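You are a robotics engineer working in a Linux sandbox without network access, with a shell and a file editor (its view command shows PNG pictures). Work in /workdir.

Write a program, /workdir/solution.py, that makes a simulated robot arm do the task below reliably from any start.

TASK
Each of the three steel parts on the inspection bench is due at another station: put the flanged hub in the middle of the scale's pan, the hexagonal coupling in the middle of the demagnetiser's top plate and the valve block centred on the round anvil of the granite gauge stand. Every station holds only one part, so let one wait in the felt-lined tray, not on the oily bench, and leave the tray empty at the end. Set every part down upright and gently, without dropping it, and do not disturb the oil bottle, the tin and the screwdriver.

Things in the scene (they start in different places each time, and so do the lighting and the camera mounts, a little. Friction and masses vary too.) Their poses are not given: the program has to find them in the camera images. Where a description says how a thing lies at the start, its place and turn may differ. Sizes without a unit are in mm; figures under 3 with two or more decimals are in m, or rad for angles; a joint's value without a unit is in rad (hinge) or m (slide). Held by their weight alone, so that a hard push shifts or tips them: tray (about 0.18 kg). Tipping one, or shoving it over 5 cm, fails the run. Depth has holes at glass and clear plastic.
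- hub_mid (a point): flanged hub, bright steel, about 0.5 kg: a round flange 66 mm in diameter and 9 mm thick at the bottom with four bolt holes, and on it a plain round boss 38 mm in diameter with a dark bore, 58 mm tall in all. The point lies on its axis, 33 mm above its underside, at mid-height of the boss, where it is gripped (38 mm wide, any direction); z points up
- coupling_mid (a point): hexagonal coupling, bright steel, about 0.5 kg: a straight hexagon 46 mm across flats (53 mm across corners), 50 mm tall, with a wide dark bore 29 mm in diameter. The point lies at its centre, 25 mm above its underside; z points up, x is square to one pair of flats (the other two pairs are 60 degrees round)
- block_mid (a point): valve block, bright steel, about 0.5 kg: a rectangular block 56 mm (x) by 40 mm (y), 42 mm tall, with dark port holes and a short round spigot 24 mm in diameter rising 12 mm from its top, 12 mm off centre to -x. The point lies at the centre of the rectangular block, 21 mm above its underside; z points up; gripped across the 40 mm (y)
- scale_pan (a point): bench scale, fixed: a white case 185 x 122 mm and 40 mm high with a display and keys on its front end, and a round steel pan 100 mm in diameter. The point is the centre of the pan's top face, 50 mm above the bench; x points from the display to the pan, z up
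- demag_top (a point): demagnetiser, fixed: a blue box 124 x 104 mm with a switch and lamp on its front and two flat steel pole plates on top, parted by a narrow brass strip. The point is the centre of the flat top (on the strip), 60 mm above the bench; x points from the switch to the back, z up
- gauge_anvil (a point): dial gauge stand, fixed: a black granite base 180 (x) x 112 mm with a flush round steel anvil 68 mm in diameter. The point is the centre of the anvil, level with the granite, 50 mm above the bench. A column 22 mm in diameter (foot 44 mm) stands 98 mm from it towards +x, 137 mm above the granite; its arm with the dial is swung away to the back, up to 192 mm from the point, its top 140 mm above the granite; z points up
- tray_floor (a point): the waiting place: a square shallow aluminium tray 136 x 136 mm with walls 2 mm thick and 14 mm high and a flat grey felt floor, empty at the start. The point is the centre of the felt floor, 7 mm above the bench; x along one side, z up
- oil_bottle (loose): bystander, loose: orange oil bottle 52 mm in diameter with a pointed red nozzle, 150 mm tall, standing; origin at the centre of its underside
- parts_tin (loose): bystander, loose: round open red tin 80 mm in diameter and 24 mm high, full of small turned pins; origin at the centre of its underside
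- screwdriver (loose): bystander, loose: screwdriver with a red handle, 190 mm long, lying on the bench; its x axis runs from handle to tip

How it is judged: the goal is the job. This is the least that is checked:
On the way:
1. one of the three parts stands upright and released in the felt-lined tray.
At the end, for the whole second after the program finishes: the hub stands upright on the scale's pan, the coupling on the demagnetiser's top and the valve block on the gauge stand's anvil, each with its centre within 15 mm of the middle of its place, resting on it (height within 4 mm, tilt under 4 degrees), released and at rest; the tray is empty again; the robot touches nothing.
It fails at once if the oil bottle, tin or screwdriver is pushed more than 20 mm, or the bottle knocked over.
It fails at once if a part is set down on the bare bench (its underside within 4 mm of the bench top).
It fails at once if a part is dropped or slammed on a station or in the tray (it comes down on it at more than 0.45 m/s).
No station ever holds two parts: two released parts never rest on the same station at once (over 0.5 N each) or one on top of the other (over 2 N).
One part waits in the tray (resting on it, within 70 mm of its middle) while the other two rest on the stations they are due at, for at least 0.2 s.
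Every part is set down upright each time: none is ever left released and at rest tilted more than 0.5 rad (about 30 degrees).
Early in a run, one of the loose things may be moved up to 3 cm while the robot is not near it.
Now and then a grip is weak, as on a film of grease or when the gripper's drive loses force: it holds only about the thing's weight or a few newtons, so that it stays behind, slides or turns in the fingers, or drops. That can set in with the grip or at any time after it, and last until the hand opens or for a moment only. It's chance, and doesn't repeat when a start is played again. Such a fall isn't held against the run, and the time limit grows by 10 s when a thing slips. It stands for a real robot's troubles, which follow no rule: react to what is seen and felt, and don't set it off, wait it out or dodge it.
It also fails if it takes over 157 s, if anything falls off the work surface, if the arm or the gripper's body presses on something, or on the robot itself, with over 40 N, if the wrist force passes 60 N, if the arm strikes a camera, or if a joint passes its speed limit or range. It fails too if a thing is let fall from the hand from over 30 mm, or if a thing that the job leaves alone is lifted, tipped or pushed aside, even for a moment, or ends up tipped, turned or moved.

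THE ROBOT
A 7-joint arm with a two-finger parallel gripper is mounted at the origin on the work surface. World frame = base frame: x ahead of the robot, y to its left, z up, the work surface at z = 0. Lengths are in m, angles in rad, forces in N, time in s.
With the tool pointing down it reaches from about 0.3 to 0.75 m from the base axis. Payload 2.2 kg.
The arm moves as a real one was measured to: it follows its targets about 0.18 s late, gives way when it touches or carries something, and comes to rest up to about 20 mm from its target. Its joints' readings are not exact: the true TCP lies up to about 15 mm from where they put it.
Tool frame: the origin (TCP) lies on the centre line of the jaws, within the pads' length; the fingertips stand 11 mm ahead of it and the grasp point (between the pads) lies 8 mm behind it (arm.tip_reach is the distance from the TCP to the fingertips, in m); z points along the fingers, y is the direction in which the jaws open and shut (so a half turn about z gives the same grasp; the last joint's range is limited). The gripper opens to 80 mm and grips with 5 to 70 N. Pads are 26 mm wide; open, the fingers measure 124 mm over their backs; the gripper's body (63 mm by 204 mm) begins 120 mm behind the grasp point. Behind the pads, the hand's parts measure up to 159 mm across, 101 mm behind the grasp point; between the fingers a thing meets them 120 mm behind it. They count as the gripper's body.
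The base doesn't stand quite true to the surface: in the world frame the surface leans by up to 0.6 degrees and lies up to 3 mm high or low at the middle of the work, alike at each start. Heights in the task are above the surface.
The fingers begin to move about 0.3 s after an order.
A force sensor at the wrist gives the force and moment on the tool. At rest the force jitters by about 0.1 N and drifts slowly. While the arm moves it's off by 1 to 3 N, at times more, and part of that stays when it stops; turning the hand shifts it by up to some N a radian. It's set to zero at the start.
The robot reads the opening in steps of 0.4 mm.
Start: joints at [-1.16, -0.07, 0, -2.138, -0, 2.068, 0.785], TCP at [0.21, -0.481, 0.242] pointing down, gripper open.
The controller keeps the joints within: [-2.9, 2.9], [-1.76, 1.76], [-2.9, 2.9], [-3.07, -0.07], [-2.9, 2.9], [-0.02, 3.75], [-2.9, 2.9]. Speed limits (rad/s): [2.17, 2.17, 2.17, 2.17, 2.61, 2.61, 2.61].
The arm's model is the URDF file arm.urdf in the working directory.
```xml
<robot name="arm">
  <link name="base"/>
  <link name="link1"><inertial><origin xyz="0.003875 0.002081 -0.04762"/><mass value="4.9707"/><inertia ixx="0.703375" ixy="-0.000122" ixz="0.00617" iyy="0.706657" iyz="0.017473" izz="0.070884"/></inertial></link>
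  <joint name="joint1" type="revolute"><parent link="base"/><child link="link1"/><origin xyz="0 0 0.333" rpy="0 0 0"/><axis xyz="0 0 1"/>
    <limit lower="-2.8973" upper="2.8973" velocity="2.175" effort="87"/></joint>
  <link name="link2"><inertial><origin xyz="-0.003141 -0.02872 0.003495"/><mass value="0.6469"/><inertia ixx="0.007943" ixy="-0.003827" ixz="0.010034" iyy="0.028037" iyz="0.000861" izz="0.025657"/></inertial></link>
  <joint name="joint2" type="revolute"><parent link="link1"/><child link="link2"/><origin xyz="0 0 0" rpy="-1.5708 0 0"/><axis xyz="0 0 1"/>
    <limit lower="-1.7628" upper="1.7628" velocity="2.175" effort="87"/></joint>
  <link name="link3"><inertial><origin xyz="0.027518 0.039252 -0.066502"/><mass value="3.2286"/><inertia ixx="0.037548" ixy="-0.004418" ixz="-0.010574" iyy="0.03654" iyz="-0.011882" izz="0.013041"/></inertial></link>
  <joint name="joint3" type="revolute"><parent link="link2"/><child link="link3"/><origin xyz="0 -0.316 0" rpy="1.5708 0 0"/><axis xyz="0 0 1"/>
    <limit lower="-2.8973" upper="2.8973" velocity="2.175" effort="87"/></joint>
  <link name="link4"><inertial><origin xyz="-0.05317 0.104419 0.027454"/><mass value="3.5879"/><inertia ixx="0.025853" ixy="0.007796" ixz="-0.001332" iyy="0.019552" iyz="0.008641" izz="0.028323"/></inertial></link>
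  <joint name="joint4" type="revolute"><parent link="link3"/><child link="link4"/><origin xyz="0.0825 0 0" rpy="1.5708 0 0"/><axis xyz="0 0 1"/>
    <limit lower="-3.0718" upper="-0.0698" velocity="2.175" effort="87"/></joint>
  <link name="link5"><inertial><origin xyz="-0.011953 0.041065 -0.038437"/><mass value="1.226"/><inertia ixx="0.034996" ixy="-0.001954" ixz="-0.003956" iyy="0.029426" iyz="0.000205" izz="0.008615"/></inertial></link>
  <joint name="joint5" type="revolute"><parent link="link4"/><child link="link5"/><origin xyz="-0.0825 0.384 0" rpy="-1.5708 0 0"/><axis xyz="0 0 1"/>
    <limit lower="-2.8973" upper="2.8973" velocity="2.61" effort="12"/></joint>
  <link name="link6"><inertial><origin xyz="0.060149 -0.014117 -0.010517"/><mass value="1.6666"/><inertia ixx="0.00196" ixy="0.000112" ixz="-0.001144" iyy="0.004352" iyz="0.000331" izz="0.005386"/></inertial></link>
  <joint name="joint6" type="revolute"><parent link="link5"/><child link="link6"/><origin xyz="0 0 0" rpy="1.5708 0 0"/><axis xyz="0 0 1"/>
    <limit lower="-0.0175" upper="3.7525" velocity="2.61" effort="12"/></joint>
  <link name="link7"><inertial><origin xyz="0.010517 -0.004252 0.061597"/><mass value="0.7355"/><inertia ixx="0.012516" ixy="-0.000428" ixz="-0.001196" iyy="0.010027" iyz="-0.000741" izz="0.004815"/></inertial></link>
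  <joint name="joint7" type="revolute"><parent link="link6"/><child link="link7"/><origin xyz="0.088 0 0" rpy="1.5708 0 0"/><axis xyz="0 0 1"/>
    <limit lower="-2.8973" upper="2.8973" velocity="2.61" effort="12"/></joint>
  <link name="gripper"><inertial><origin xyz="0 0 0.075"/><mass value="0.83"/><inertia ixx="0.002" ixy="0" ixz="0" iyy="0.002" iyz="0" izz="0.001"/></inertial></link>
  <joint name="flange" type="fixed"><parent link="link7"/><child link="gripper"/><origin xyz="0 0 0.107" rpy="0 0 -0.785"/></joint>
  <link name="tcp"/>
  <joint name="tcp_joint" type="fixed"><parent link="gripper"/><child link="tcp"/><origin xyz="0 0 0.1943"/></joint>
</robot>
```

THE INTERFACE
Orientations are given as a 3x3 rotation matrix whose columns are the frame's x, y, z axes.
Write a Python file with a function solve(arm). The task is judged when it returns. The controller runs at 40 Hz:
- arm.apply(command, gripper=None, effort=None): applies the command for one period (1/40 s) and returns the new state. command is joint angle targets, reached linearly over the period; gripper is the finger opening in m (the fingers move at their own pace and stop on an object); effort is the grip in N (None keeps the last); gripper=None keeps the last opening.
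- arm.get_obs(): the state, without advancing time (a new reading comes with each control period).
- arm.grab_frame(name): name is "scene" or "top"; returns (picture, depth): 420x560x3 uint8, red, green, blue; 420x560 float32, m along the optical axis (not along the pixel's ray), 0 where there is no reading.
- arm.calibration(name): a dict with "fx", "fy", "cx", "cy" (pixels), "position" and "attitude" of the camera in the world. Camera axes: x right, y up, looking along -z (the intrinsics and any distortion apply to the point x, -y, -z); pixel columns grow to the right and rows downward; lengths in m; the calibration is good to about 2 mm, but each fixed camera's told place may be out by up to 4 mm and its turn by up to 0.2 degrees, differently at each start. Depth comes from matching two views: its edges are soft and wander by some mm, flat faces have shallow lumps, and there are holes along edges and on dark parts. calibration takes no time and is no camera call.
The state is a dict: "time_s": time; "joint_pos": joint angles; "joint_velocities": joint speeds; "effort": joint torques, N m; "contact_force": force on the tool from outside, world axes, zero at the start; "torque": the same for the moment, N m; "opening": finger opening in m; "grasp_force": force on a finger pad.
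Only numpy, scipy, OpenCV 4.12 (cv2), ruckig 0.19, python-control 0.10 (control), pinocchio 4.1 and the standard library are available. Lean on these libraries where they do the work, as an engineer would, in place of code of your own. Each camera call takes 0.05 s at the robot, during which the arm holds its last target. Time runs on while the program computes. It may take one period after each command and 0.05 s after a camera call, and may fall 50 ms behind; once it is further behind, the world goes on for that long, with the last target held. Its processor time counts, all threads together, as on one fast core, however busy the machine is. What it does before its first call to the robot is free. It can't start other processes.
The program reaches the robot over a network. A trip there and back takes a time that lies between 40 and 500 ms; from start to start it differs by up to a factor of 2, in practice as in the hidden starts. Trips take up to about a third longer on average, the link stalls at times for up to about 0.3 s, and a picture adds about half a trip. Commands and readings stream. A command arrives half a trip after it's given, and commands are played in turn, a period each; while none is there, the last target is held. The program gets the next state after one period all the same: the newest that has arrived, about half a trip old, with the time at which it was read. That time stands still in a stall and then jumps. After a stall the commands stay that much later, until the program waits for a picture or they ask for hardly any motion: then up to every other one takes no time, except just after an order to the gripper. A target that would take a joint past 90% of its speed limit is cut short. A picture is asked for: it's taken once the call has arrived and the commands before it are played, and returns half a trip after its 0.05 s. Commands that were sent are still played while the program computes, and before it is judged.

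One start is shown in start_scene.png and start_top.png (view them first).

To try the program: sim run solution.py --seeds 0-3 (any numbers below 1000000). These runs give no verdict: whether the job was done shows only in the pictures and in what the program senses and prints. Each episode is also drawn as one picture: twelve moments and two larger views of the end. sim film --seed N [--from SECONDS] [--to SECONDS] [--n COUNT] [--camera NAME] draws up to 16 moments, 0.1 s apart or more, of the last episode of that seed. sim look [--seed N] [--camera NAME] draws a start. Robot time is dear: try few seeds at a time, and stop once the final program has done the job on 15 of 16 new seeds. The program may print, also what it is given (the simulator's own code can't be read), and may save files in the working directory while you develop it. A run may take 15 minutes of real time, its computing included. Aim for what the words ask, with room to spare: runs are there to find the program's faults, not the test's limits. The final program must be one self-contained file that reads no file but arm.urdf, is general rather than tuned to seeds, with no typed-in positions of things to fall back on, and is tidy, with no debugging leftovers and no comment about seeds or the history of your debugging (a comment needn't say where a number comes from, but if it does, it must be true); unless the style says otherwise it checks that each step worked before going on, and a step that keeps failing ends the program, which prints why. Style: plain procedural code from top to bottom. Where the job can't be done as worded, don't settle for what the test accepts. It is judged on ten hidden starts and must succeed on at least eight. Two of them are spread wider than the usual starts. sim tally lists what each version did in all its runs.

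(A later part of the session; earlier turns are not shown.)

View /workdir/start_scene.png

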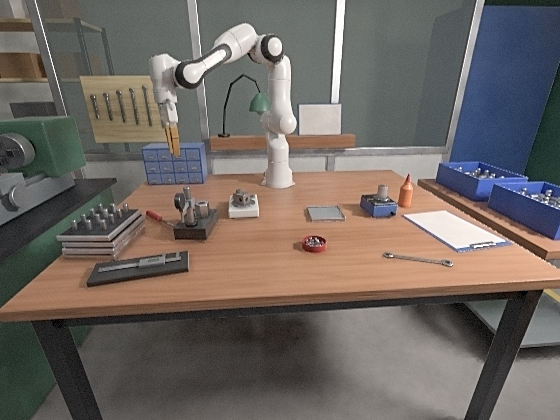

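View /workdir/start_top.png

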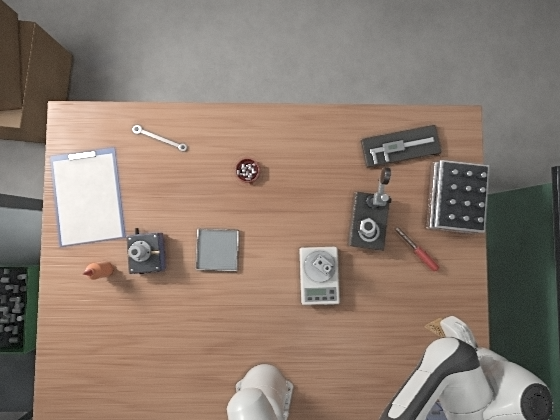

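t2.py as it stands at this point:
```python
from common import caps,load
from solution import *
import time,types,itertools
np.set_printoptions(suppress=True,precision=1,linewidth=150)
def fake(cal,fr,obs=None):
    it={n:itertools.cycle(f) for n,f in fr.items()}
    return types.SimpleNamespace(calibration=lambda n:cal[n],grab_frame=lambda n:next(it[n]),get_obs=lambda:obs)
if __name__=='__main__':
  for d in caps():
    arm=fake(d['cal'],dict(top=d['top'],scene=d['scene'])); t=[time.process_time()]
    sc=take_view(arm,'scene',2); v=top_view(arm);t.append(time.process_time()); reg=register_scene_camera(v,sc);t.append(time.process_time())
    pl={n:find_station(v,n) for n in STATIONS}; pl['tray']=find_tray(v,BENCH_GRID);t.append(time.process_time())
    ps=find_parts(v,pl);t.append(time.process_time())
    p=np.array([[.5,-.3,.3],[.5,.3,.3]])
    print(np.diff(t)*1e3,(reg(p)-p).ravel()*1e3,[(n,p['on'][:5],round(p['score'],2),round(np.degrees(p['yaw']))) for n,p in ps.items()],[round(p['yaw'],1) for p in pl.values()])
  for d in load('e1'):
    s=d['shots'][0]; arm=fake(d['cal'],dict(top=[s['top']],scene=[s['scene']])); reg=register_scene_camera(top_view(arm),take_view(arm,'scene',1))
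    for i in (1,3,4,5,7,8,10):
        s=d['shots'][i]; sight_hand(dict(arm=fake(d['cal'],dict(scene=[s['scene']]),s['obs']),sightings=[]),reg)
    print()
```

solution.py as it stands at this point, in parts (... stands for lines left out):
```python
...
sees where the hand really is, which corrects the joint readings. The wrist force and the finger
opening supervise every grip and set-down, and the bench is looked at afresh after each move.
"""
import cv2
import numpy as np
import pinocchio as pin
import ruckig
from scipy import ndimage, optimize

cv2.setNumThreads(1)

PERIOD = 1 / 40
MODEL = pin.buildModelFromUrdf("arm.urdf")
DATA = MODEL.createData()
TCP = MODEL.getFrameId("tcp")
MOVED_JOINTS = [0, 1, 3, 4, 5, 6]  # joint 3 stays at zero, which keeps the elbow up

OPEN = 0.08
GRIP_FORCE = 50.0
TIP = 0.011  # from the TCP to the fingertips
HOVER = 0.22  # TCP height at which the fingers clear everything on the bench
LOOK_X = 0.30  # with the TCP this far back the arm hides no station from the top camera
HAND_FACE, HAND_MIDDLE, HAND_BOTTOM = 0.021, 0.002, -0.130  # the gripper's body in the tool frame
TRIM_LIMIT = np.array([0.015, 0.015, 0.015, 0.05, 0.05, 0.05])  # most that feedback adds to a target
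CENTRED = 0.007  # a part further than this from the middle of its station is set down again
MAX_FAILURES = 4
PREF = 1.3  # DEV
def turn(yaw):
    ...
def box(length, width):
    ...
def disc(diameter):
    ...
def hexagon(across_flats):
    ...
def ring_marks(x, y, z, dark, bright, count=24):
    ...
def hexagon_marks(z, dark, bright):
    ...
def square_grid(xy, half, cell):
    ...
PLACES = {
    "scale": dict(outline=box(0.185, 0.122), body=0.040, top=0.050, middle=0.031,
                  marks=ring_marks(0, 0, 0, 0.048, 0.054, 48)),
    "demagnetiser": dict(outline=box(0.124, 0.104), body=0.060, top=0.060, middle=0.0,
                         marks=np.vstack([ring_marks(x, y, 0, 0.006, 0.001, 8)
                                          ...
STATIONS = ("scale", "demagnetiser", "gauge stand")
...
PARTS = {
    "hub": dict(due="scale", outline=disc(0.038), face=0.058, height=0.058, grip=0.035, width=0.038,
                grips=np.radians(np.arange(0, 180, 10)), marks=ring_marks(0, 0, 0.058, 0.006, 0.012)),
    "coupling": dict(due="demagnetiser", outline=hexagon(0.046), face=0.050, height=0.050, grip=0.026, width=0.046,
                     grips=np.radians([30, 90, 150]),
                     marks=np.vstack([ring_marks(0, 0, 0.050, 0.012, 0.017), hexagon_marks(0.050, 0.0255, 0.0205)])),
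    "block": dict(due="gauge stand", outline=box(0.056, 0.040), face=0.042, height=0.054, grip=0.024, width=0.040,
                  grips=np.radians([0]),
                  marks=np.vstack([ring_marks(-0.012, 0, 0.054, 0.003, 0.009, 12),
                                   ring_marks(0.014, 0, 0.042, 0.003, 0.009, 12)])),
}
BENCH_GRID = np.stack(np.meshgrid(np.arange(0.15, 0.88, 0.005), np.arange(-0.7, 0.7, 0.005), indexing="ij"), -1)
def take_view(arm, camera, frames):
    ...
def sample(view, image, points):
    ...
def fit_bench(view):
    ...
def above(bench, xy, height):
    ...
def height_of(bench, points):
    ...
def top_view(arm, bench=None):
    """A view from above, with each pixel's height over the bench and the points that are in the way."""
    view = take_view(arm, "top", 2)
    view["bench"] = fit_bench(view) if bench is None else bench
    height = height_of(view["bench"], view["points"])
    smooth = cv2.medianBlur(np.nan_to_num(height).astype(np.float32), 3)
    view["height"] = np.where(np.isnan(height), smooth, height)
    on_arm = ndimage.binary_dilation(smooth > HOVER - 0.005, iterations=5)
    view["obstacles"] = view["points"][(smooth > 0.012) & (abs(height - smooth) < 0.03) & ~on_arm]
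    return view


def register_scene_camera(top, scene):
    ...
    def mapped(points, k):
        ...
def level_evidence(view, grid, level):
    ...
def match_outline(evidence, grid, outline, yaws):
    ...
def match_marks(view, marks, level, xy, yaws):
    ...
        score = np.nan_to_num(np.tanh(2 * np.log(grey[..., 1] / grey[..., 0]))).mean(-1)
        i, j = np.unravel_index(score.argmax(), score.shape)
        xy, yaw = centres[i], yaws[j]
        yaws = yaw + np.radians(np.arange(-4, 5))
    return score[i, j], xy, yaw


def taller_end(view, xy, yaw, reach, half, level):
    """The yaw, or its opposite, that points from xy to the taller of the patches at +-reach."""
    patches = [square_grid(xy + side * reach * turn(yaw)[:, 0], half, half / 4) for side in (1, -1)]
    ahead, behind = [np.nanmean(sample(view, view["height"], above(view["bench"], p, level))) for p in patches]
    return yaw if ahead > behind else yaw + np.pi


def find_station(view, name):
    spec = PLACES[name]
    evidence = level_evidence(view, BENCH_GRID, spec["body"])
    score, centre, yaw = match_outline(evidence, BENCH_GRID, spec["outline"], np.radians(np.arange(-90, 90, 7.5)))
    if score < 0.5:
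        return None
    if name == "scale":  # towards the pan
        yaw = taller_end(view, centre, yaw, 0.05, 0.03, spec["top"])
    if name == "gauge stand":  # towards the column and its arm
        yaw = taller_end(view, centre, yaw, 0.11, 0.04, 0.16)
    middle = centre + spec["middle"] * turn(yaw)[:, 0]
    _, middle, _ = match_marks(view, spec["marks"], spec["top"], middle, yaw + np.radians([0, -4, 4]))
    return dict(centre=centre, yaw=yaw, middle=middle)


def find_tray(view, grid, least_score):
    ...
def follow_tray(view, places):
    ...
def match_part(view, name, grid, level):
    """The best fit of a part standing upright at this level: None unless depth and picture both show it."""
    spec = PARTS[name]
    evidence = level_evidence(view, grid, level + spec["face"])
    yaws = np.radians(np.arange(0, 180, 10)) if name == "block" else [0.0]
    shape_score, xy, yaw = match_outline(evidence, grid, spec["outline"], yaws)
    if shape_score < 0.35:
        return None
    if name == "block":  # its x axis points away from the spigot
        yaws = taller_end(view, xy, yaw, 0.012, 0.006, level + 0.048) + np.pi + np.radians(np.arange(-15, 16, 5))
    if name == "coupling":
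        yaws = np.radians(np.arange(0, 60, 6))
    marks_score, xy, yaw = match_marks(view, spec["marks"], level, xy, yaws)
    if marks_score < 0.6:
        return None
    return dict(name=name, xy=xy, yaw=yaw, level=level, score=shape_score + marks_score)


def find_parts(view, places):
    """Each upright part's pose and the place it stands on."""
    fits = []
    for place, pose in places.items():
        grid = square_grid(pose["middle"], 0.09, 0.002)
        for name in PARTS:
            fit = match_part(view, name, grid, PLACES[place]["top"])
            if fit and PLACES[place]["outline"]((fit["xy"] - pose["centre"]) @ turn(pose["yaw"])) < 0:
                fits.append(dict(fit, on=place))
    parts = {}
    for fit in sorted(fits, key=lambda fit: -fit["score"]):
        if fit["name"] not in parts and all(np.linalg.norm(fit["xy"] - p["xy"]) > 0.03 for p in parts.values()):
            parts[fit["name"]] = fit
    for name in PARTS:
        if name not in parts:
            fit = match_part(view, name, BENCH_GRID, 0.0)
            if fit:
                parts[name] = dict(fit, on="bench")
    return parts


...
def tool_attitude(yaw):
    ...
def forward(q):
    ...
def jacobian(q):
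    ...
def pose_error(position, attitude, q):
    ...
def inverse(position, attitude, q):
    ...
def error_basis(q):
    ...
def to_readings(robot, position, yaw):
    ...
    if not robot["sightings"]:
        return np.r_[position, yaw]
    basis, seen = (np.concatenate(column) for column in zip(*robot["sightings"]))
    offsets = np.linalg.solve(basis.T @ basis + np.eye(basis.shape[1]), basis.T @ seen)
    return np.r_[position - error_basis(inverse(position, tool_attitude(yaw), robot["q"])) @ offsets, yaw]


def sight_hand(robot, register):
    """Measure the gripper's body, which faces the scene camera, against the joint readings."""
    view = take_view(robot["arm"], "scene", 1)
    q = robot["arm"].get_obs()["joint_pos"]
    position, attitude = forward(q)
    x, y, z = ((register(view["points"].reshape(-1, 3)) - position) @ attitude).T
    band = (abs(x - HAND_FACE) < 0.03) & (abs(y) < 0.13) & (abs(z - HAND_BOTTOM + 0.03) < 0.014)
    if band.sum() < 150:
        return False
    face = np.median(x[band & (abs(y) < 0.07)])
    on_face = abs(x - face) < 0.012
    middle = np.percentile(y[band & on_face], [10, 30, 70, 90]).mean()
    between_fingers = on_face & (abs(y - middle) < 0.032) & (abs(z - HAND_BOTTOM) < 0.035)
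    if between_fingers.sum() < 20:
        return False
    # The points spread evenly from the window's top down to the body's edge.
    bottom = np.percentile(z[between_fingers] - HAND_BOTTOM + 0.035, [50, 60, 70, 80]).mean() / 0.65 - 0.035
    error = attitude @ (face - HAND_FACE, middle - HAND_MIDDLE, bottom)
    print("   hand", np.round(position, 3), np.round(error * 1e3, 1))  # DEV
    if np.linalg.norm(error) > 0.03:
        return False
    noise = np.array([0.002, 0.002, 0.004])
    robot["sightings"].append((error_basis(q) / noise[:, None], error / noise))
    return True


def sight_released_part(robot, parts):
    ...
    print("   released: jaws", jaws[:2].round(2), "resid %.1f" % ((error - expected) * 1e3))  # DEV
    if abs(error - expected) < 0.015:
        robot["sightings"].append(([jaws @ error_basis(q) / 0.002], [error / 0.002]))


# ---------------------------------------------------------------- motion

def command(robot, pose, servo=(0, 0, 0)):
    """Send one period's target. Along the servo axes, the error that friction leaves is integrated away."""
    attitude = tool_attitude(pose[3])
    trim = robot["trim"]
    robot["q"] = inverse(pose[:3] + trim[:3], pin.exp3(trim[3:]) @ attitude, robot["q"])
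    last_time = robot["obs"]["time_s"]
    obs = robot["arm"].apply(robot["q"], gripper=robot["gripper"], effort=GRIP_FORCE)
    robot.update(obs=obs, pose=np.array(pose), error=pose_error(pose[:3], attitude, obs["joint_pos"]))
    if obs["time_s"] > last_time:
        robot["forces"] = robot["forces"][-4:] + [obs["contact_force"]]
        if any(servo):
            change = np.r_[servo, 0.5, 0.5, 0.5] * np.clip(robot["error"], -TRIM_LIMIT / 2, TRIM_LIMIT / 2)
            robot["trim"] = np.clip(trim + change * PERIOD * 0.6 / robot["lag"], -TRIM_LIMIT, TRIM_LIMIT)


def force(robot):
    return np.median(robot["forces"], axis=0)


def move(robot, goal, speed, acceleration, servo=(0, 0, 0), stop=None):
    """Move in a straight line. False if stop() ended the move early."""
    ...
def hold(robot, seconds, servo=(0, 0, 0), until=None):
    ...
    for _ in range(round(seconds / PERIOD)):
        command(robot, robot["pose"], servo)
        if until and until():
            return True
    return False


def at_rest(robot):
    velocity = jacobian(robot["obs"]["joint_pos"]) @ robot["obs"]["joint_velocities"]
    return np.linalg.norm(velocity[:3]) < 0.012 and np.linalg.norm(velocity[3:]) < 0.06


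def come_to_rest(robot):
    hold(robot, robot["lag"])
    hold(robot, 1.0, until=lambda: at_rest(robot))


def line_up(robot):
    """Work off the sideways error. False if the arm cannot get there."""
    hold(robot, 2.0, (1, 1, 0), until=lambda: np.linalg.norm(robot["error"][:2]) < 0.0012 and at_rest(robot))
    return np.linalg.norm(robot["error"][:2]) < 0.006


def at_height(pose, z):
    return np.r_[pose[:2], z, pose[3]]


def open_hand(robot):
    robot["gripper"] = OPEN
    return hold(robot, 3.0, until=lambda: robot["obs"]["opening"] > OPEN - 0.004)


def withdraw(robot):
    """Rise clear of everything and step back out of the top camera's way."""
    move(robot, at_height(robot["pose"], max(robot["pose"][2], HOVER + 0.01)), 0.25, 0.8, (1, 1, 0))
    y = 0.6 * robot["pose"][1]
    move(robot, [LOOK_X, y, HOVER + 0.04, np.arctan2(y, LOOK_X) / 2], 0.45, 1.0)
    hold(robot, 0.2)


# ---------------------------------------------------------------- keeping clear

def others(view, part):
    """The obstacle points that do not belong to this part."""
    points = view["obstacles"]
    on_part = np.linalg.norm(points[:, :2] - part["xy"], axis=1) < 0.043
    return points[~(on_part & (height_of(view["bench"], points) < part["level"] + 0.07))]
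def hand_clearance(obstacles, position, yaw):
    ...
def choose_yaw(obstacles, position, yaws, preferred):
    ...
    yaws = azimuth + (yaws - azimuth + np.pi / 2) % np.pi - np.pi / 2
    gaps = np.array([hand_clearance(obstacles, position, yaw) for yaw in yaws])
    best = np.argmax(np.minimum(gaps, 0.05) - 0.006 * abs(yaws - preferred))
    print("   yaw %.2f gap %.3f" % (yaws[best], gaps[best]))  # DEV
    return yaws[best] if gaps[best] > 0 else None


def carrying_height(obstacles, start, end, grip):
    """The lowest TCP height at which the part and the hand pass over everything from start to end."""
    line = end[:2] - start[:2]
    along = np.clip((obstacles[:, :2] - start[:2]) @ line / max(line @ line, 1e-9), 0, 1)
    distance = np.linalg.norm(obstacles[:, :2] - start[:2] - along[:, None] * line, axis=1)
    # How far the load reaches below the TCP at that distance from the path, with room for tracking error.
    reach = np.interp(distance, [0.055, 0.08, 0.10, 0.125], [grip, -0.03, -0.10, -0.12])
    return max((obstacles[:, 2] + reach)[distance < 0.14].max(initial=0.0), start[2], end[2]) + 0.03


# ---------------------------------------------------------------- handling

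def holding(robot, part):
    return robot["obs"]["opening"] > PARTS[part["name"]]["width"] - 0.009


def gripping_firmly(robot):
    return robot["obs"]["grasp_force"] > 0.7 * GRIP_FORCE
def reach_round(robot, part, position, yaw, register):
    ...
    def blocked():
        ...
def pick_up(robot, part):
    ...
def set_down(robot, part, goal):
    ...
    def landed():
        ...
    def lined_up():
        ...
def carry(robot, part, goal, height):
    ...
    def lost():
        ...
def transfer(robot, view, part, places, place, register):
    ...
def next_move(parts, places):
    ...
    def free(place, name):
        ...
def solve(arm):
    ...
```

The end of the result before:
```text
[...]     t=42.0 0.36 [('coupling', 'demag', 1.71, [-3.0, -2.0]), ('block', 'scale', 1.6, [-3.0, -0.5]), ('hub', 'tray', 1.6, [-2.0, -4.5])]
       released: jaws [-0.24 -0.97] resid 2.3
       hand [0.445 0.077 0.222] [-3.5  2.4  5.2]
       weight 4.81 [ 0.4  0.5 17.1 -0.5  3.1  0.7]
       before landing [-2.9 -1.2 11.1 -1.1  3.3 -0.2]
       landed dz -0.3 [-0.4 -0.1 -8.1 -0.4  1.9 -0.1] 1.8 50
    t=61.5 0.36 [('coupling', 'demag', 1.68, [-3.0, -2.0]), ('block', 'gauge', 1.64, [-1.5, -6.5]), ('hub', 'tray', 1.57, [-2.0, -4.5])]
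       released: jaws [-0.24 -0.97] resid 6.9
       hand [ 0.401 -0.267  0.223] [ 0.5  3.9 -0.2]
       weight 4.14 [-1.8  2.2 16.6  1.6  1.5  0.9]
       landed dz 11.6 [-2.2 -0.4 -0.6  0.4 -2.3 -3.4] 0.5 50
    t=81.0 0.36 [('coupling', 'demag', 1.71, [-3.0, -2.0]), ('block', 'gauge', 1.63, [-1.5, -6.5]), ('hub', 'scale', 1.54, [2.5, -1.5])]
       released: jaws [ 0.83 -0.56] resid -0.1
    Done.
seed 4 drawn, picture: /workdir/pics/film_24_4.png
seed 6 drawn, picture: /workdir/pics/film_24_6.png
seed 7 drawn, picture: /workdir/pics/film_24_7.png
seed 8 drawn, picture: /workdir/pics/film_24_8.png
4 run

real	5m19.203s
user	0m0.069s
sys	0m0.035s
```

```bash
cd /workdir; python - <<'E'
s=open('solution.py').read()
def rep(a,b):
    global s
    assert s.count(a)==1,a
    s=s.replace(a,b)
def between(a,b,new):
    global s
    i=s.index(a); j=s.index(b,i) if b else len(s)
    s=s[:i]+new+s[j:]
rep("from scipy import ndimage, optimize","from scipy import ndimage, optimize, spatial")
between("HOVER = 0.22","\n\n# ------",'''TALLEST = 0.21  # nothing on the bench is higher than this
HOVER = 0.24  # TCP height for travelling empty-handed
LOOK_X = 0.30  # with the TCP this far back the arm hides no station from the top camera
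HEADROOM = 0.03  # kept under a carried part, which may have slid down in the fingers
SAG = 0.014  # how far below its target the loaded arm hangs

# The gripper's body in the tool frame, as the scene camera's depth shows it.
HAND_FACE, HAND_MIDDLE, HAND_BOTTOM = 0.025, 0.001, -0.130

TRIM_LIMIT = np.array([0.015, 0.015, 0.015, 0.05, 0.05, 0.05])  # the most that feedback adds to a target
FREE, SIDEWAYS, ALL_WAYS = (0, 0, 0), (1, 1, 0), (1, 1, 1)  # the axes that feedback acts on

CENTRED = 0.008  # a part further than this from the middle of its station is set down again,
TOLERANCE = 0.013  # or further than this
LATE = 90.0  # once the run has taken this long
ATTEMPTS = 4
''')
rep("smooth > HOVER - 0.005","smooth > TALLEST")
between("def taller_end","def find_station",'''def taller_end(view, xy, yaw, reach, radius):
    """The yaw, or its opposite, that points from xy to the taller of the two spots at +-reach."""
    tops = []
    for side in (1, -1):
        spot = xy + side * reach * turn(yaw)[:, 0]
        near = view["obstacles"][np.linalg.norm(view["obstacles"][:, :2] - spot, axis=1) < radius]
        tops.append(np.percentile(near[:, 2], 85) if len(near) else 0.0)
    return yaw if tops[0] > tops[1] else yaw + np.pi


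''')
rep('taller_end(view, centre, yaw, 0.05, 0.03, spec["top"])','taller_end(view, centre, yaw, 0.05, 0.035)')
rep('taller_end(view, centre, yaw, 0.11, 0.04, 0.16)','taller_end(view, centre, yaw, 0.07, 0.02)')
rep("towards the column and its arm","towards the column")
rep("taller_end(view, xy, yaw, 0.012, 0.006, level + 0.048)","taller_end(view, xy, yaw, 0.014, 0.009)")
rep("if marks_score < 0.6:","if marks_score < 0.5 or shape_score + marks_score < 1.1:")
between("def find_parts","\n# ------",'''def add_best_fits(parts, fits, places):
    """Accept fits from the best down, one for each part and each spot, and note what they stand on."""
    for fit in sorted(filter(None, fits), key=lambda fit: -fit["score"]):
        if fit["name"] not in parts and all(np.linalg.norm(fit["xy"] - p["xy"]) > 0.03 for p in parts.values()):
            under = [place for place, pose in places.items()
                     if PLACES[place]["outline"]((fit["xy"] - pose["centre"]) @ turn(pose["yaw"])) < 0]
            parts[fit["name"]] = dict(fit, on=under[0] if under else "bench")


def find_parts(view, places, last_held_at=None):
    """The upright parts. One that is on no place is looked for round where the hand last was with it."""
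    parts = {}
    add_best_fits(parts, [match_part(view, name, square_grid(pose["middle"], 0.08, 0.002), PLACES[place]["top"])
                          for place, pose in places.items() for name in PARTS], places)
    if last_held_at is not None:
        grid = square_grid(last_held_at, 0.25, 0.003)
        for part in parts.values():
            grid[np.linalg.norm(grid - part["xy"], axis=-1) < 0.0] = np.nan
        add_best_fits(parts, [match_part(view, name, grid, level) for name in PARTS if name not in parts
                              for level in np.arange(0, 0.061, 0.005)], places)
    return parts

''')
rep('''        for part in parts.values():
            grid[np.linalg.norm(grid - part["xy"], axis=-1) < 0.0] = np.nan
''','')
between("def command(","def force(",'''def command(robot, pose, servo):
    """Send one period's target. Along the servo axes, the error that friction leaves is integrated away."""
    attitude = tool_attitude(pose[3])
    trim = robot["trim"]
    robot["q"] = inverse(pose[:3] + trim[:3], pin.exp3(trim[3:]) @ attitude, robot["q"])
    obs = robot["arm"].apply(robot["q"], gripper=robot["gripper"], effort=GRIP_FORCE)
    fresh = obs["time_s"] > robot["obs"]["time_s"]
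    robot.update(obs=obs, pose=np.array(pose), error=pose_error(pose[:3], attitude, obs["joint_pos"]))
    if fresh:
        robot["forces"] = robot["forces"][-4:] + [obs["contact_force"]]
    if fresh and any(servo):
        change = np.r_[servo, 0.5, 0.5, 0.5] * np.clip(robot["error"], -TRIM_LIMIT / 2, TRIM_LIMIT / 2)
        robot["trim"] = np.clip(trim + change * PERIOD * 0.6 / robot["lag"], -TRIM_LIMIT, TRIM_LIMIT)


''')
between("def move(","def at_rest",'''def move(robot, path, speed, acceleration, servo=FREE, stop=None):
    """Go to a pose (x, y, z, yaw), or through a list of them. False if stop() ended the move early."""
    poses = np.vstack([robot["pose"], path])
    steps = np.diff(poses, axis=0) * (1, 1, 1, speed / YAW_SPEED)
    distances = np.r_[0, np.cumsum(np.linalg.norm(steps, axis=1) + 1e-9)]
    plan, timing = ruckig.InputParameter(1), ruckig.Trajectory(1)
    plan.target_position = [distances[-1]]
    plan.max_velocity, plan.max_acceleration, plan.max_jerk = [speed], [acceleration], [6 * acceleration]
    ruckig.Ruckig(1).calculate(plan, timing)
    for t in np.arange(PERIOD, timing.duration + PERIOD, PERIOD):
        distance = timing.at_time(min(t, timing.duration))[0][0]
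        pose = np.array([np.interp(distance, distances, axis) for axis in poses.T])
        if np.linalg.norm(pose[:2] - robot["pose"][:2]) > 0.001:  # the trim does not hold elsewhere
            robot["trim"] = robot["trim"] * 0.93
        command(robot, pose, servo)
        if stop and stop():
            return False
    return True


def hold(robot, seconds, servo=FREE, until=None):
    """Keep the target for so long, or until the condition holds. True if it came to hold."""
    for _ in range(round(seconds / PERIOD)):
        command(robot, robot["pose"], servo)
        if until and until():
            return True
    return False


''')
rep("OPEN = 0.08\n","YAW_SPEED = 1.4\nOPEN = 0.08\n")
between("def come_to_rest","def at_height",'')
between("def open_hand","# ---------------------------------------------------------------- keeping",'''def let_go(robot):
    """Open the hand, rise clear of everything and step back out of the top camera's way."""
    robot["gripper"] = OPEN
    if not hold(robot, 3.0, until=lambda: robot["obs"]["opening"] > OPEN - 0.006):
        return False
    move(robot, at_height(robot["pose"], max(robot["pose"][2], HOVER)), 0.25, 0.8, SIDEWAYS)
    y = 0.6 * robot["pose"][1]
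    move(robot, [LOOK_X, y, HOVER + 0.02, np.arctan2(y, LOOK_X) / 2], 0.45, 1.0)
    hold(robot, 0.2)
    return True


''')
between("def carrying_height","\n# ------",'''def choose_route(obstacles, start, end, grip):
    """A level TCP path from above start to above end, bowed towards the robot where that lets
    the part travel lower and over fewer things."""
    s = np.linspace(0, 1, 41)[:, None]
    inward = -(start + end)[:2] / np.linalg.norm((start + end)[:2])
    tree = spatial.cKDTree(obstacles[:, :2])
    routes = []
    for bow in np.arange(0, 0.21, 0.025):
        xy = start[:2] + s * (end - start)[:2] + 4 * s * (1 - s) * bow * inward
        if bow > 0 and (np.linalg.norm(xy, axis=1).min() < 0.33 or bow > np.linalg.norm(end - start) / 2):
            break
        distance = spatial.cKDTree(xy).query(obstacles[:, :2], distance_upper_bound=0.14)[0]
        near = np.isfinite(distance)
        # How far part and hand reach below the TCP at that distance, with room for tracking error.
        reach = np.interp(distance[near], [0.055, 0.08, 0.10, 0.125], [grip, -0.03, -0.10, -0.12])
        height = max((obstacles[near, 2] + reach).max(initial=0.0), start[2], end[2]) + HEADROOM
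        steps = np.linalg.norm(np.diff(xy, axis=0), axis=1)
        over_things = steps[tree.query(xy[1:])[0] < 0.035].sum()
        routes.append((height + 0.15 * steps.sum() + 0.3 * over_things, np.c_[xy, np.full(len(xy), height)]))
    return min(routes, key=lambda route: route[0])[1]

''')
between("def holding(",None,'''def holding(robot):
    return robot["obs"]["opening"] > 0.015


def gripping_firmly(robot):
    return robot["obs"]["grasp_force"] > 0.8 * GRIP_FORCE


def reach_round(robot, part, position, yaw):
    """Bring the open fingers down round the part. Returns what went wrong, or None."""
    spec = PARTS[part["name"]]
    to_camera = robot["arm"].calibration("scene")["position"] - position
    move(robot, np.r_[position[:2], HOVER, np.arctan2(to_camera[1], to_camera[0])], 0.45, 1.0)
    hold(robot, 0.4)
    if not (sight_hand(robot) or sight_hand(robot) or robot["sightings"]):
        return "the scene camera does not show the hand"
    goal = to_readings(robot, position, yaw)
    move(robot, at_height(goal, HOVER - 0.005), 0.25, 0.8)
    move(robot, at_height(goal, goal[2] - spec["grip"] + spec["height"] + TIP + 0.018), 0.2, 0.6, SIDEWAYS)
    hold(robot, 2.0, SIDEWAYS, until=lambda: np.linalg.norm(robot["error"][:2]) < 0.002 and at_rest(robot))
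    if np.linalg.norm(robot["error"][:2]) > 0.007:
        return "the arm does not reach the part"
    free = force(robot)

    def blocked():
        return np.linalg.norm(force(robot) - free) > 6

    if not move(robot, goal, 0.05, 0.3, SIDEWAYS, blocked) or hold(robot, robot["lag"], SIDEWAYS, blocked):
        return "the fingers met something on the way down"
    hold(robot, 0.6, ALL_WAYS, until=lambda: abs(robot["error"][2]) < 0.003 or blocked())
    return None


def pick_up(robot, part, height):
    """Close on the part, weigh it and raise it to this height. Returns what went wrong, or None."""
    grip_pose, unloaded = robot["pose"], force(robot)[2]
    robot["gripper"] = 0.0
    hold(robot, 2.0, until=lambda: gripping_firmly(robot))
    hold(robot, 0.15)
    print("   grip err", np.round(robot["error"] * 1e3, 1), round(robot["obs"]["opening"], 4), round(robot["obs"]["grasp_force"]))  # DEV
    if not -0.007 < robot["obs"]["opening"] - PARTS[part["name"]]["width"] < 0.003:  # the pads are soft
        return f"the fingers closed to {robot['obs']['opening'] * 1000:.0f} mm"
    if not gripping_firmly(robot):
        return "the grip is weak"
    move(robot, at_height(grip_pose, grip_pose[2] + 0.03), 0.06, 0.3, SIDEWAYS)
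    hold(robot, robot["lag"])
    hold(robot, 1.0, until=lambda: at_rest(robot))
    weight = unloaded - force(robot)[2]
    robot["pressing"] = unloaded + 0.5
    print("   weight %.2f" % weight, np.round(robot["error"] * 1e3, 1))  # DEV
    if weight > 2.5 and gripping_firmly(robot):
        if move(robot, at_height(grip_pose, height), 0.15, 0.5, SIDEWAYS, lambda: not gripping_firmly(robot)):
            robot["weight"] = weight
            return None
    return set_down(robot, grip_pose, unloaded) or "the grip did not hold the part"


def carry(robot, route, goal):
    """Take the part along the route and down to just above the goal. Returns what went wrong, or None."""
    def lost():
        return not holding(robot)

    if (move(robot, route, 0.27, 0.5, stop=lost) and not hold(robot, robot["lag"], until=lost)
            and move(robot, at_height(goal, goal[2] + HEADROOM + SAG), 0.12, 0.5, SIDEWAYS, lost)):
        return None
    return "the part slipped out of the fingers"


def set_down(robot, goal, unloaded):
    """Lower the part until the hand presses it lightly on its place. Returns what went wrong, or None."""
    def landed():
        return force(robot)[2] > unloaded + 0.8 or not holding(robot)

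    def lined_up():
        return np.linalg.norm(robot["error"][:2]) < 0.002 or landed()

    if not landed() and move(robot, at_height(goal, goal[2] + 0.014), 0.03, 0.3, SIDEWAYS, landed):
        if not hold(robot, robot["lag"], SIDEWAYS, landed):
            hold(robot, 1.2, SIDEWAYS, lined_up)
    hold(robot, 0.1)
    while not landed():
        if robot["pose"][2] < goal[2] - 0.029:
            return NO_SUPPORT
        move(robot, at_height(goal, goal[2] - 0.03), 0.018, 0.3, stop=landed)
        hold(robot, 0.15)
    if not holding(robot):
        return "the part slipped out of the fingers"
    print("   landed dz %.1f" % ((robot["pose"][2] - robot["error"][2] - goal[2]) * 1e3), np.round(robot["error"] * 1e3, 1), (force(robot)[2] - unloaded).round(1), round(robot["obs"]["grasp_force"]))  # DEV
    # Take the pressure off, or the hand would spring down on to the part as the fingers open.
    move(robot, at_height(goal, forward(robot["obs"]["joint_pos"])[0][2] + 0.006), 0.08, 1.0)
    return None


def transfer(robot, world, name, place):
    """Take a part to the middle of a place and stand it there. Returns what went wrong, or None."""
    spec, part, places, bench = PARTS[name], world["parts"][name], world["places"], world["view"]["bench"]
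    obstacles = others(world["view"], part)
    start = above(bench, part["xy"], part["level"] + spec["grip"])
    start_yaw = choose_yaw(obstacles, start, part["yaw"] + spec["grips"], 0.0)
    if start_yaw is None:
        return "there is no room for the fingers round the part"
    fault = reach_round(robot, part, start, start_yaw)
    if fault:
        return fault

    if place == "tray":
        follow_tray(top_view(robot["arm"], bench), places)
    end = above(bench, places[place]["middle"], PLACES[place]["top"] + spec["grip"])
    end_yaw = choose_yaw(obstacles, end, start_yaw + np.radians(np.arange(0, 180, 10)), start_yaw)
    if end_yaw is None:
        return f"there is no room for the fingers on the {place}"
    goal = to_readings(robot, end, end_yaw)
    route = choose_route(obstacles, start, end, spec["grip"])
    route += np.linspace(robot["pose"][:3] - start, goal[:3] - end, len(route)) + (0, 0, SAG)
    route = np.c_[route, np.linspace(start_yaw, end_yaw, len(route))]
    print("   route", route[[0, 20, 40]].round(2).tolist(), np.round((end - goal[:3]) * 1e3, 1))  # DEV

    fault = (pick_up(robot, part, route[0, 2]) or carry(robot, route, goal)
             or set_down(robot, goal, force(robot)[2] + robot["weight"]))
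    if not fault and abs(forward(robot["obs"]["joint_pos"])[0][2] - goal[2]) < 0.006:  # it has not shifted in the grip
        robot["released"] = name, robot["obs"]["joint_pos"]
    return fault


# ---------------------------------------------------------------- the job

def survey(robot, world, last_held_at):
    """Look at the bench afresh. If a part is missing, look once more from the parking pose."""
    for second_look in (False, True):
        if second_look:
            move(robot, robot["parked"], 0.45, 1.0)
            hold(robot, 0.2)
        world["view"] = top_view(robot["arm"], world["view"]["bench"])
        follow_tray(world["view"], world["places"])
        world["parts"] = find_parts(world["view"], world["places"], last_held_at)
        if len(world["parts"]) == len(PARTS):
            break
    sight_released_part(robot, world["parts"])


def off_centre(world, name, place):
    return np.linalg.norm(world["parts"][name]["xy"] - world["places"][place]["middle"])


def in_place(robot, world, name, place):
    if place == "tray":
        allowed = 0.04
    else:
        allowed = CENTRED if robot["obs"]["time_s"] < LATE else TOLERANCE
    part = world["parts"][name]
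    return (part["on"] == place and abs(part["level"] - PLACES[place]["top"]) < 0.006
            and off_centre(world, name, place) <= allowed)


def put_in_place(robot, world, name, place):
    """Move a part until the top camera shows it in the middle of the place. Returns why not, or None."""
    for _ in range(ATTEMPTS):
        if in_place(robot, world, name, place):
            return None
        if any(part["on"] == place for part in world["parts"].values() if part["name"] != name):
            return f"the {place} is not free for the {name}"
        fault = transfer(robot, world, name, place)
        if fault == NO_SUPPORT:
            return f"{fault}; the {name} is still in the hand"
        last_held_at = robot["pose"][:2]
        if not let_go(robot):
            return "the hand does not open"
        survey(robot, world, last_held_at)
        print(f"{robot['obs']['time_s']:.0f} s: {name} to the {place}: {fault or 'set down'}")
        print("  ", [(n, p["on"][:5], round(float(p["score"]), 2), round(p["level"], 3), np.round((p["xy"] - world["places"].get(p["on"], dict(middle=0))["middle"]) * 1e3, 1).tolist()) for n, p in world["parts"].items()])  # DEV
        missing = [name for name in PARTS if name not in world["parts"]]
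        if missing:
            return f"the {missing[0]} is nowhere to be seen standing upright"
    if in_place(robot, world, name, place):
        return None
    return f"the {name} is not in the middle of the {place} after {ATTEMPTS} attempts"


def plan_moves(parts):
    """Each part goes to its station once that is free; when none is free, one waits in the tray."""
    on = {name: parts[name]["on"] for name in PARTS}
    moves = []
    while astray := [name for name in PARTS if on[name] != PARTS[name]["due"]]:
        ready = [name for name in astray if PARTS[name]["due"] not in on.values()]
        name, place = (ready[0], PARTS[ready[0]]["due"]) if ready else (astray[0], "tray")
        moves.append((name, place))
        on[name] = place
    return moves


def do_job(arm):
    """Returns why the job could not be finished, or None."""
    obs = arm.get_obs()
    position, attitude = forward(obs["joint_pos"])
    parked = np.r_[position, np.arctan2(attitude[1, 0], attitude[0, 0])]
    scene = take_view(arm, "scene", 2)
    picture_time = (arm.get_obs()["time_s"] - obs["time_s"]) / 2
    view = top_view(arm)
    robot = dict(arm=arm, obs=obs, q=obs["joint_pos"].copy(), pose=parked, parked=parked, gripper=OPEN,
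                 trim=np.zeros(6), forces=[obs["contact_force"]], sightings=[],
                 register=register_scene_camera(view, scene),
                 # From a command to the reading that shows it: the arm's delay and a trip over the network.
                 lag=0.2 + np.clip(0.75 * picture_time, 0.1, 0.6))

    places = {name: find_station(view, name) for name in STATIONS}
    places["tray"] = find_tray(view, BENCH_GRID, 0.6)
    for name, pose in places.items():
        if pose is None:
            return f"cannot find the {name}"
    world = dict(view=view, places=places, parts=find_parts(view, places))
    for name in PARTS:
        if name not in world["parts"]:
            return f"cannot find the {name}"

    # The closing round moves nothing unless a part has been knocked since it was set down.
    for name, place in plan_moves(world["parts"]) + [(name, PARTS[name]["due"]) for name in PARTS]:
        problem = put_in_place(robot, world, name, place)
        if problem:
            return problem
    for name, spec in PARTS.items():
        print(f"The {name} stands {off_centre(world, name, spec['due']) * 1000:.1f} mm "
              f"from the middle of the {spec['due']}.")
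    return None


def solve(arm):
    problem = do_job(arm)
    print(f"Stopped: {problem}." if problem else "Done.")
''')
rep('''    robot["pressing"] = unloaded + 0.5
''','')
rep("ATTEMPTS = 4\n",'ATTEMPTS = 4\nNO_SUPPORT = "the part found nothing to stand on"\n')
rep("def sight_hand(robot, register):","def sight_hand(robot):")
rep('((register(view','((robot["register"](view')
open('solution.py','w').write(s)
E
cat > t3.py <<'E'
from t2 import *
for d in load('run'):
    top=[f for n,f,o,i in d['shots'] if n=='top']; arm=fake(d['cal'],dict(top=top[:2])); v=top_view(arm)
    pl={n:find_station(v,n) for n in STATIONS}; pl['tray']=find_tray(v,BENCH_GRID,.6); ps=find_parts(v,pl)
    print([round(float(p['yaw']),1) for p in pl.values()],[(n,p['on'][:5],round(float(p['score']),2),round(np.degrees(p['yaw']))%360) for n,p in ps.items()])
    for n,place in plan_moves(ps)[:3]:
        p=ps[n]; g=PARTS[n]['grip']; t=time.process_time()
        r=choose_route(others(v,p),above(v['bench'],p['xy'],p['level']+g),above(v['bench'],pl[place]['middle'],PLACES[place]['top']+g),g)
        print('   ',n,place,r[[0,20,40]].round(2).tolist(),'%.2f'%(time.process_time()-t))
E
OPENBLAS_NUM_THREADS=1 python t3.py
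```

```text
[0.1, -0.1, 0.0, 0.0] [('block', 'scale', 1.63, 175), ('coupling', 'gauge', 1.4, 38), ('hub', 'demag', 1.35, 1)]
    hub tray [[0.59, 0.14, 0.13], [0.5, 0.27, 0.13], [0.41, 0.41, 0.13]] 0.05
    coupling demagnetiser [[0.58, -0.1, 0.18], [0.59, 0.02, 0.18], [0.59, 0.14, 0.18]] 0.04
    block gauge stand [[0.39, -0.26, 0.16], [0.49, -0.18, 0.16], [0.59, -0.11, 0.16]] 0.05
[-0.1, 0.1, -0.1, -0.1] [('block', 'scale', 1.55, 40), ('coupling', 'gauge', 1.54, 15), ('hub', 'demag', 1.47, 4)]
    hub tray [[0.59, -0.25, 0.16], [0.51, -0.04, 0.16], [0.43, 0.18, 0.16]] 0.06
    coupling demagnetiser [[0.63, 0.21, 0.17], [0.62, -0.02, 0.17], [0.6, -0.25, 0.17]] 0.08
    block gauge stand [[0.46, -0.1, 0.16], [0.55, 0.05, 0.16], [0.63, 0.19, 0.16]] 0.06
[-0.1, -0.1, 0.0, 0.0] [('block', 'scale', 1.58, 256), ('coupling', 'gauge', 1.57, 29), ('hub', 'demag', 1.53, 356)]
    hub tray [[0.51, 0.17, 0.13], [0.49, 0.01, 0.13], [0.47, -0.14, 0.13]] 0.05
    coupling demagnetiser [[0.59, 0.35, 0.18], [0.56, 0.26, 0.18], [0.52, 0.16, 0.18]] 0.04
    block gauge stand [[0.48, -0.41, 0.17], [0.51, -0.04, 0.17], [0.6, 0.33, 0.17]] 0.07
[0.0, -0.1, 0.0, 0.1] [('coupling', 'gauge', 1.6, 58), ('hub', 'demag', 1.49, 4), ('block', 'scale', 1.48, 149)]
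    hub tray [[0.53, -0.0, 0.13], [0.53, -0.14, 0.13], [0.58, -0.3, 0.13]] 0.06
    coupling demagnetiser [[0.41, 0.3, 0.2], [0.42, 0.14, 0.2], [0.53, 0.0, 0.2]] 0.06
    block gauge stand [[0.4, -0.19, 0.15], [0.4, 0.05, 0.15], [0.39, 0.29, 0.15]] 0.03
[0.0, -0.1, 0.0, 0.1] [('coupling', 'gauge', 1.67, 50), ('block', 'scale', 1.46, 304), ('hub', 'demag', 1.46, 4)]
    hub tray [[0.58, -0.22, 0.13], [0.51, -0.01, 0.13], [0.45, 0.2, 0.13]] 0.06
    coupling demagnetiser [[0.54, -0.38, 0.21], [0.54, -0.28, 0.21], [0.58, -0.21, 0.21]] 0.04
    block gauge stand [[0.4, 0.39, 0.16], [0.36, 0.01, 0.16], [0.52, -0.37, 0.16]] 0.06
[-0.1, -0.1, -0.1, 0.0] [('coupling', 'gauge', 1.56, 47), ('block', 'scale', 1.54, 213), ('hub', 'demag', 1.47, 4)]
    hub tray [[0.55, 0.1, 0.13], [0.35, -0.05, 0.13], [0.51, -0.26, 0.13]] 0.06
    coupling demagnetiser [[0.59, 0.28, 0.18], [0.57, 0.19, 0.18], [0.55, 0.1, 0.18]] 0.03
    block gauge stand [[0.53, -0.06, 0.16], [0.41, 0.09, 0.16], [0.58, 0.3, 0.16]] 0.07
[-0.1, 0.1, 0.0, 0.0] [('block', 'scale', 1.6, 0), ('coupling', 'gauge', 1.57, 39), ('hub', 'demag', 1.54, 0)]
    hub tray [[0.59, -0.12, 0.13], [0.59, 0.11, 0.13], [0.6, 0.33, 0.13]] 0.07
    coupling demagnetiser [[0.42, -0.33, 0.2], [0.46, -0.2, 0.2], [0.58, -0.12, 0.2]] 0.05
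    block gauge stand [[0.46, 0.18, 0.16], [0.43, -0.07, 0.16], [0.41, -0.33, 0.16]] 0.05
[-0.1, -0.1, 0.0, 0.0] [('block', 'scale', 1.58, 256), ('coupling', 'gauge', 1.57, 29), ('hub', 'demag', 1.53, 356)]
    hub tray [[0.51, 0.17, 0.13], [0.49, 0.01, 0.13], [0.47, -0.14, 0.13]] 0.05
    coupling demagnetiser [[0.59, 0.35, 0.18], [0.56, 0.26, 0.18], [0.52, 0.16, 0.18]] 0.04
    block gauge stand [[0.48, -0.41, 0.17], [0.51, -0.04, 0.17], [0.6, 0.33, 0.17]] 0.07
[0.1, -0.1, -0.1, 0.0] [('hub', 'demag', 1.59, 2), ('coupling', 'gauge', 1.56, 11), ('block', 'scale', 1.56, 346)]
    hub tray [[0.53, -0.1, 0.13], [0.46, -0.19, 0.13], [0.39, -0.27, 0.13]] 0.04
    coupling demagnetiser [[0.54, 0.23, 0.19], [0.54, 0.06, 0.19], [0.54, -0.11, 0.19]] 0.06
    block gauge stand [[0.45, 0.08, 0.16], [0.49, 0.16, 0.16], [0.53, 0.24, 0.16]] 0.04
[0.0, -0.1, 0.1, 0.1] [('block', 'scale', 1.51, 336), ('hub', 'demag', 1.5, 4), ('coupling', 'gauge', 1.49, 5)]
    hub tray [[0.55, -0.22, 0.13], [0.5, -0.32, 0.13], [0.46, -0.42, 0.13]] 0.04
    coupling demagnetiser [[0.39, 0.39, 0.18], [0.47, 0.08, 0.18], [0.54, -0.22, 0.18]] 0.06
    block gauge stand [[0.43, 0.12, 0.15], [0.42, 0.25, 0.15], [0.41, 0.38, 0.15]] 0.06
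```

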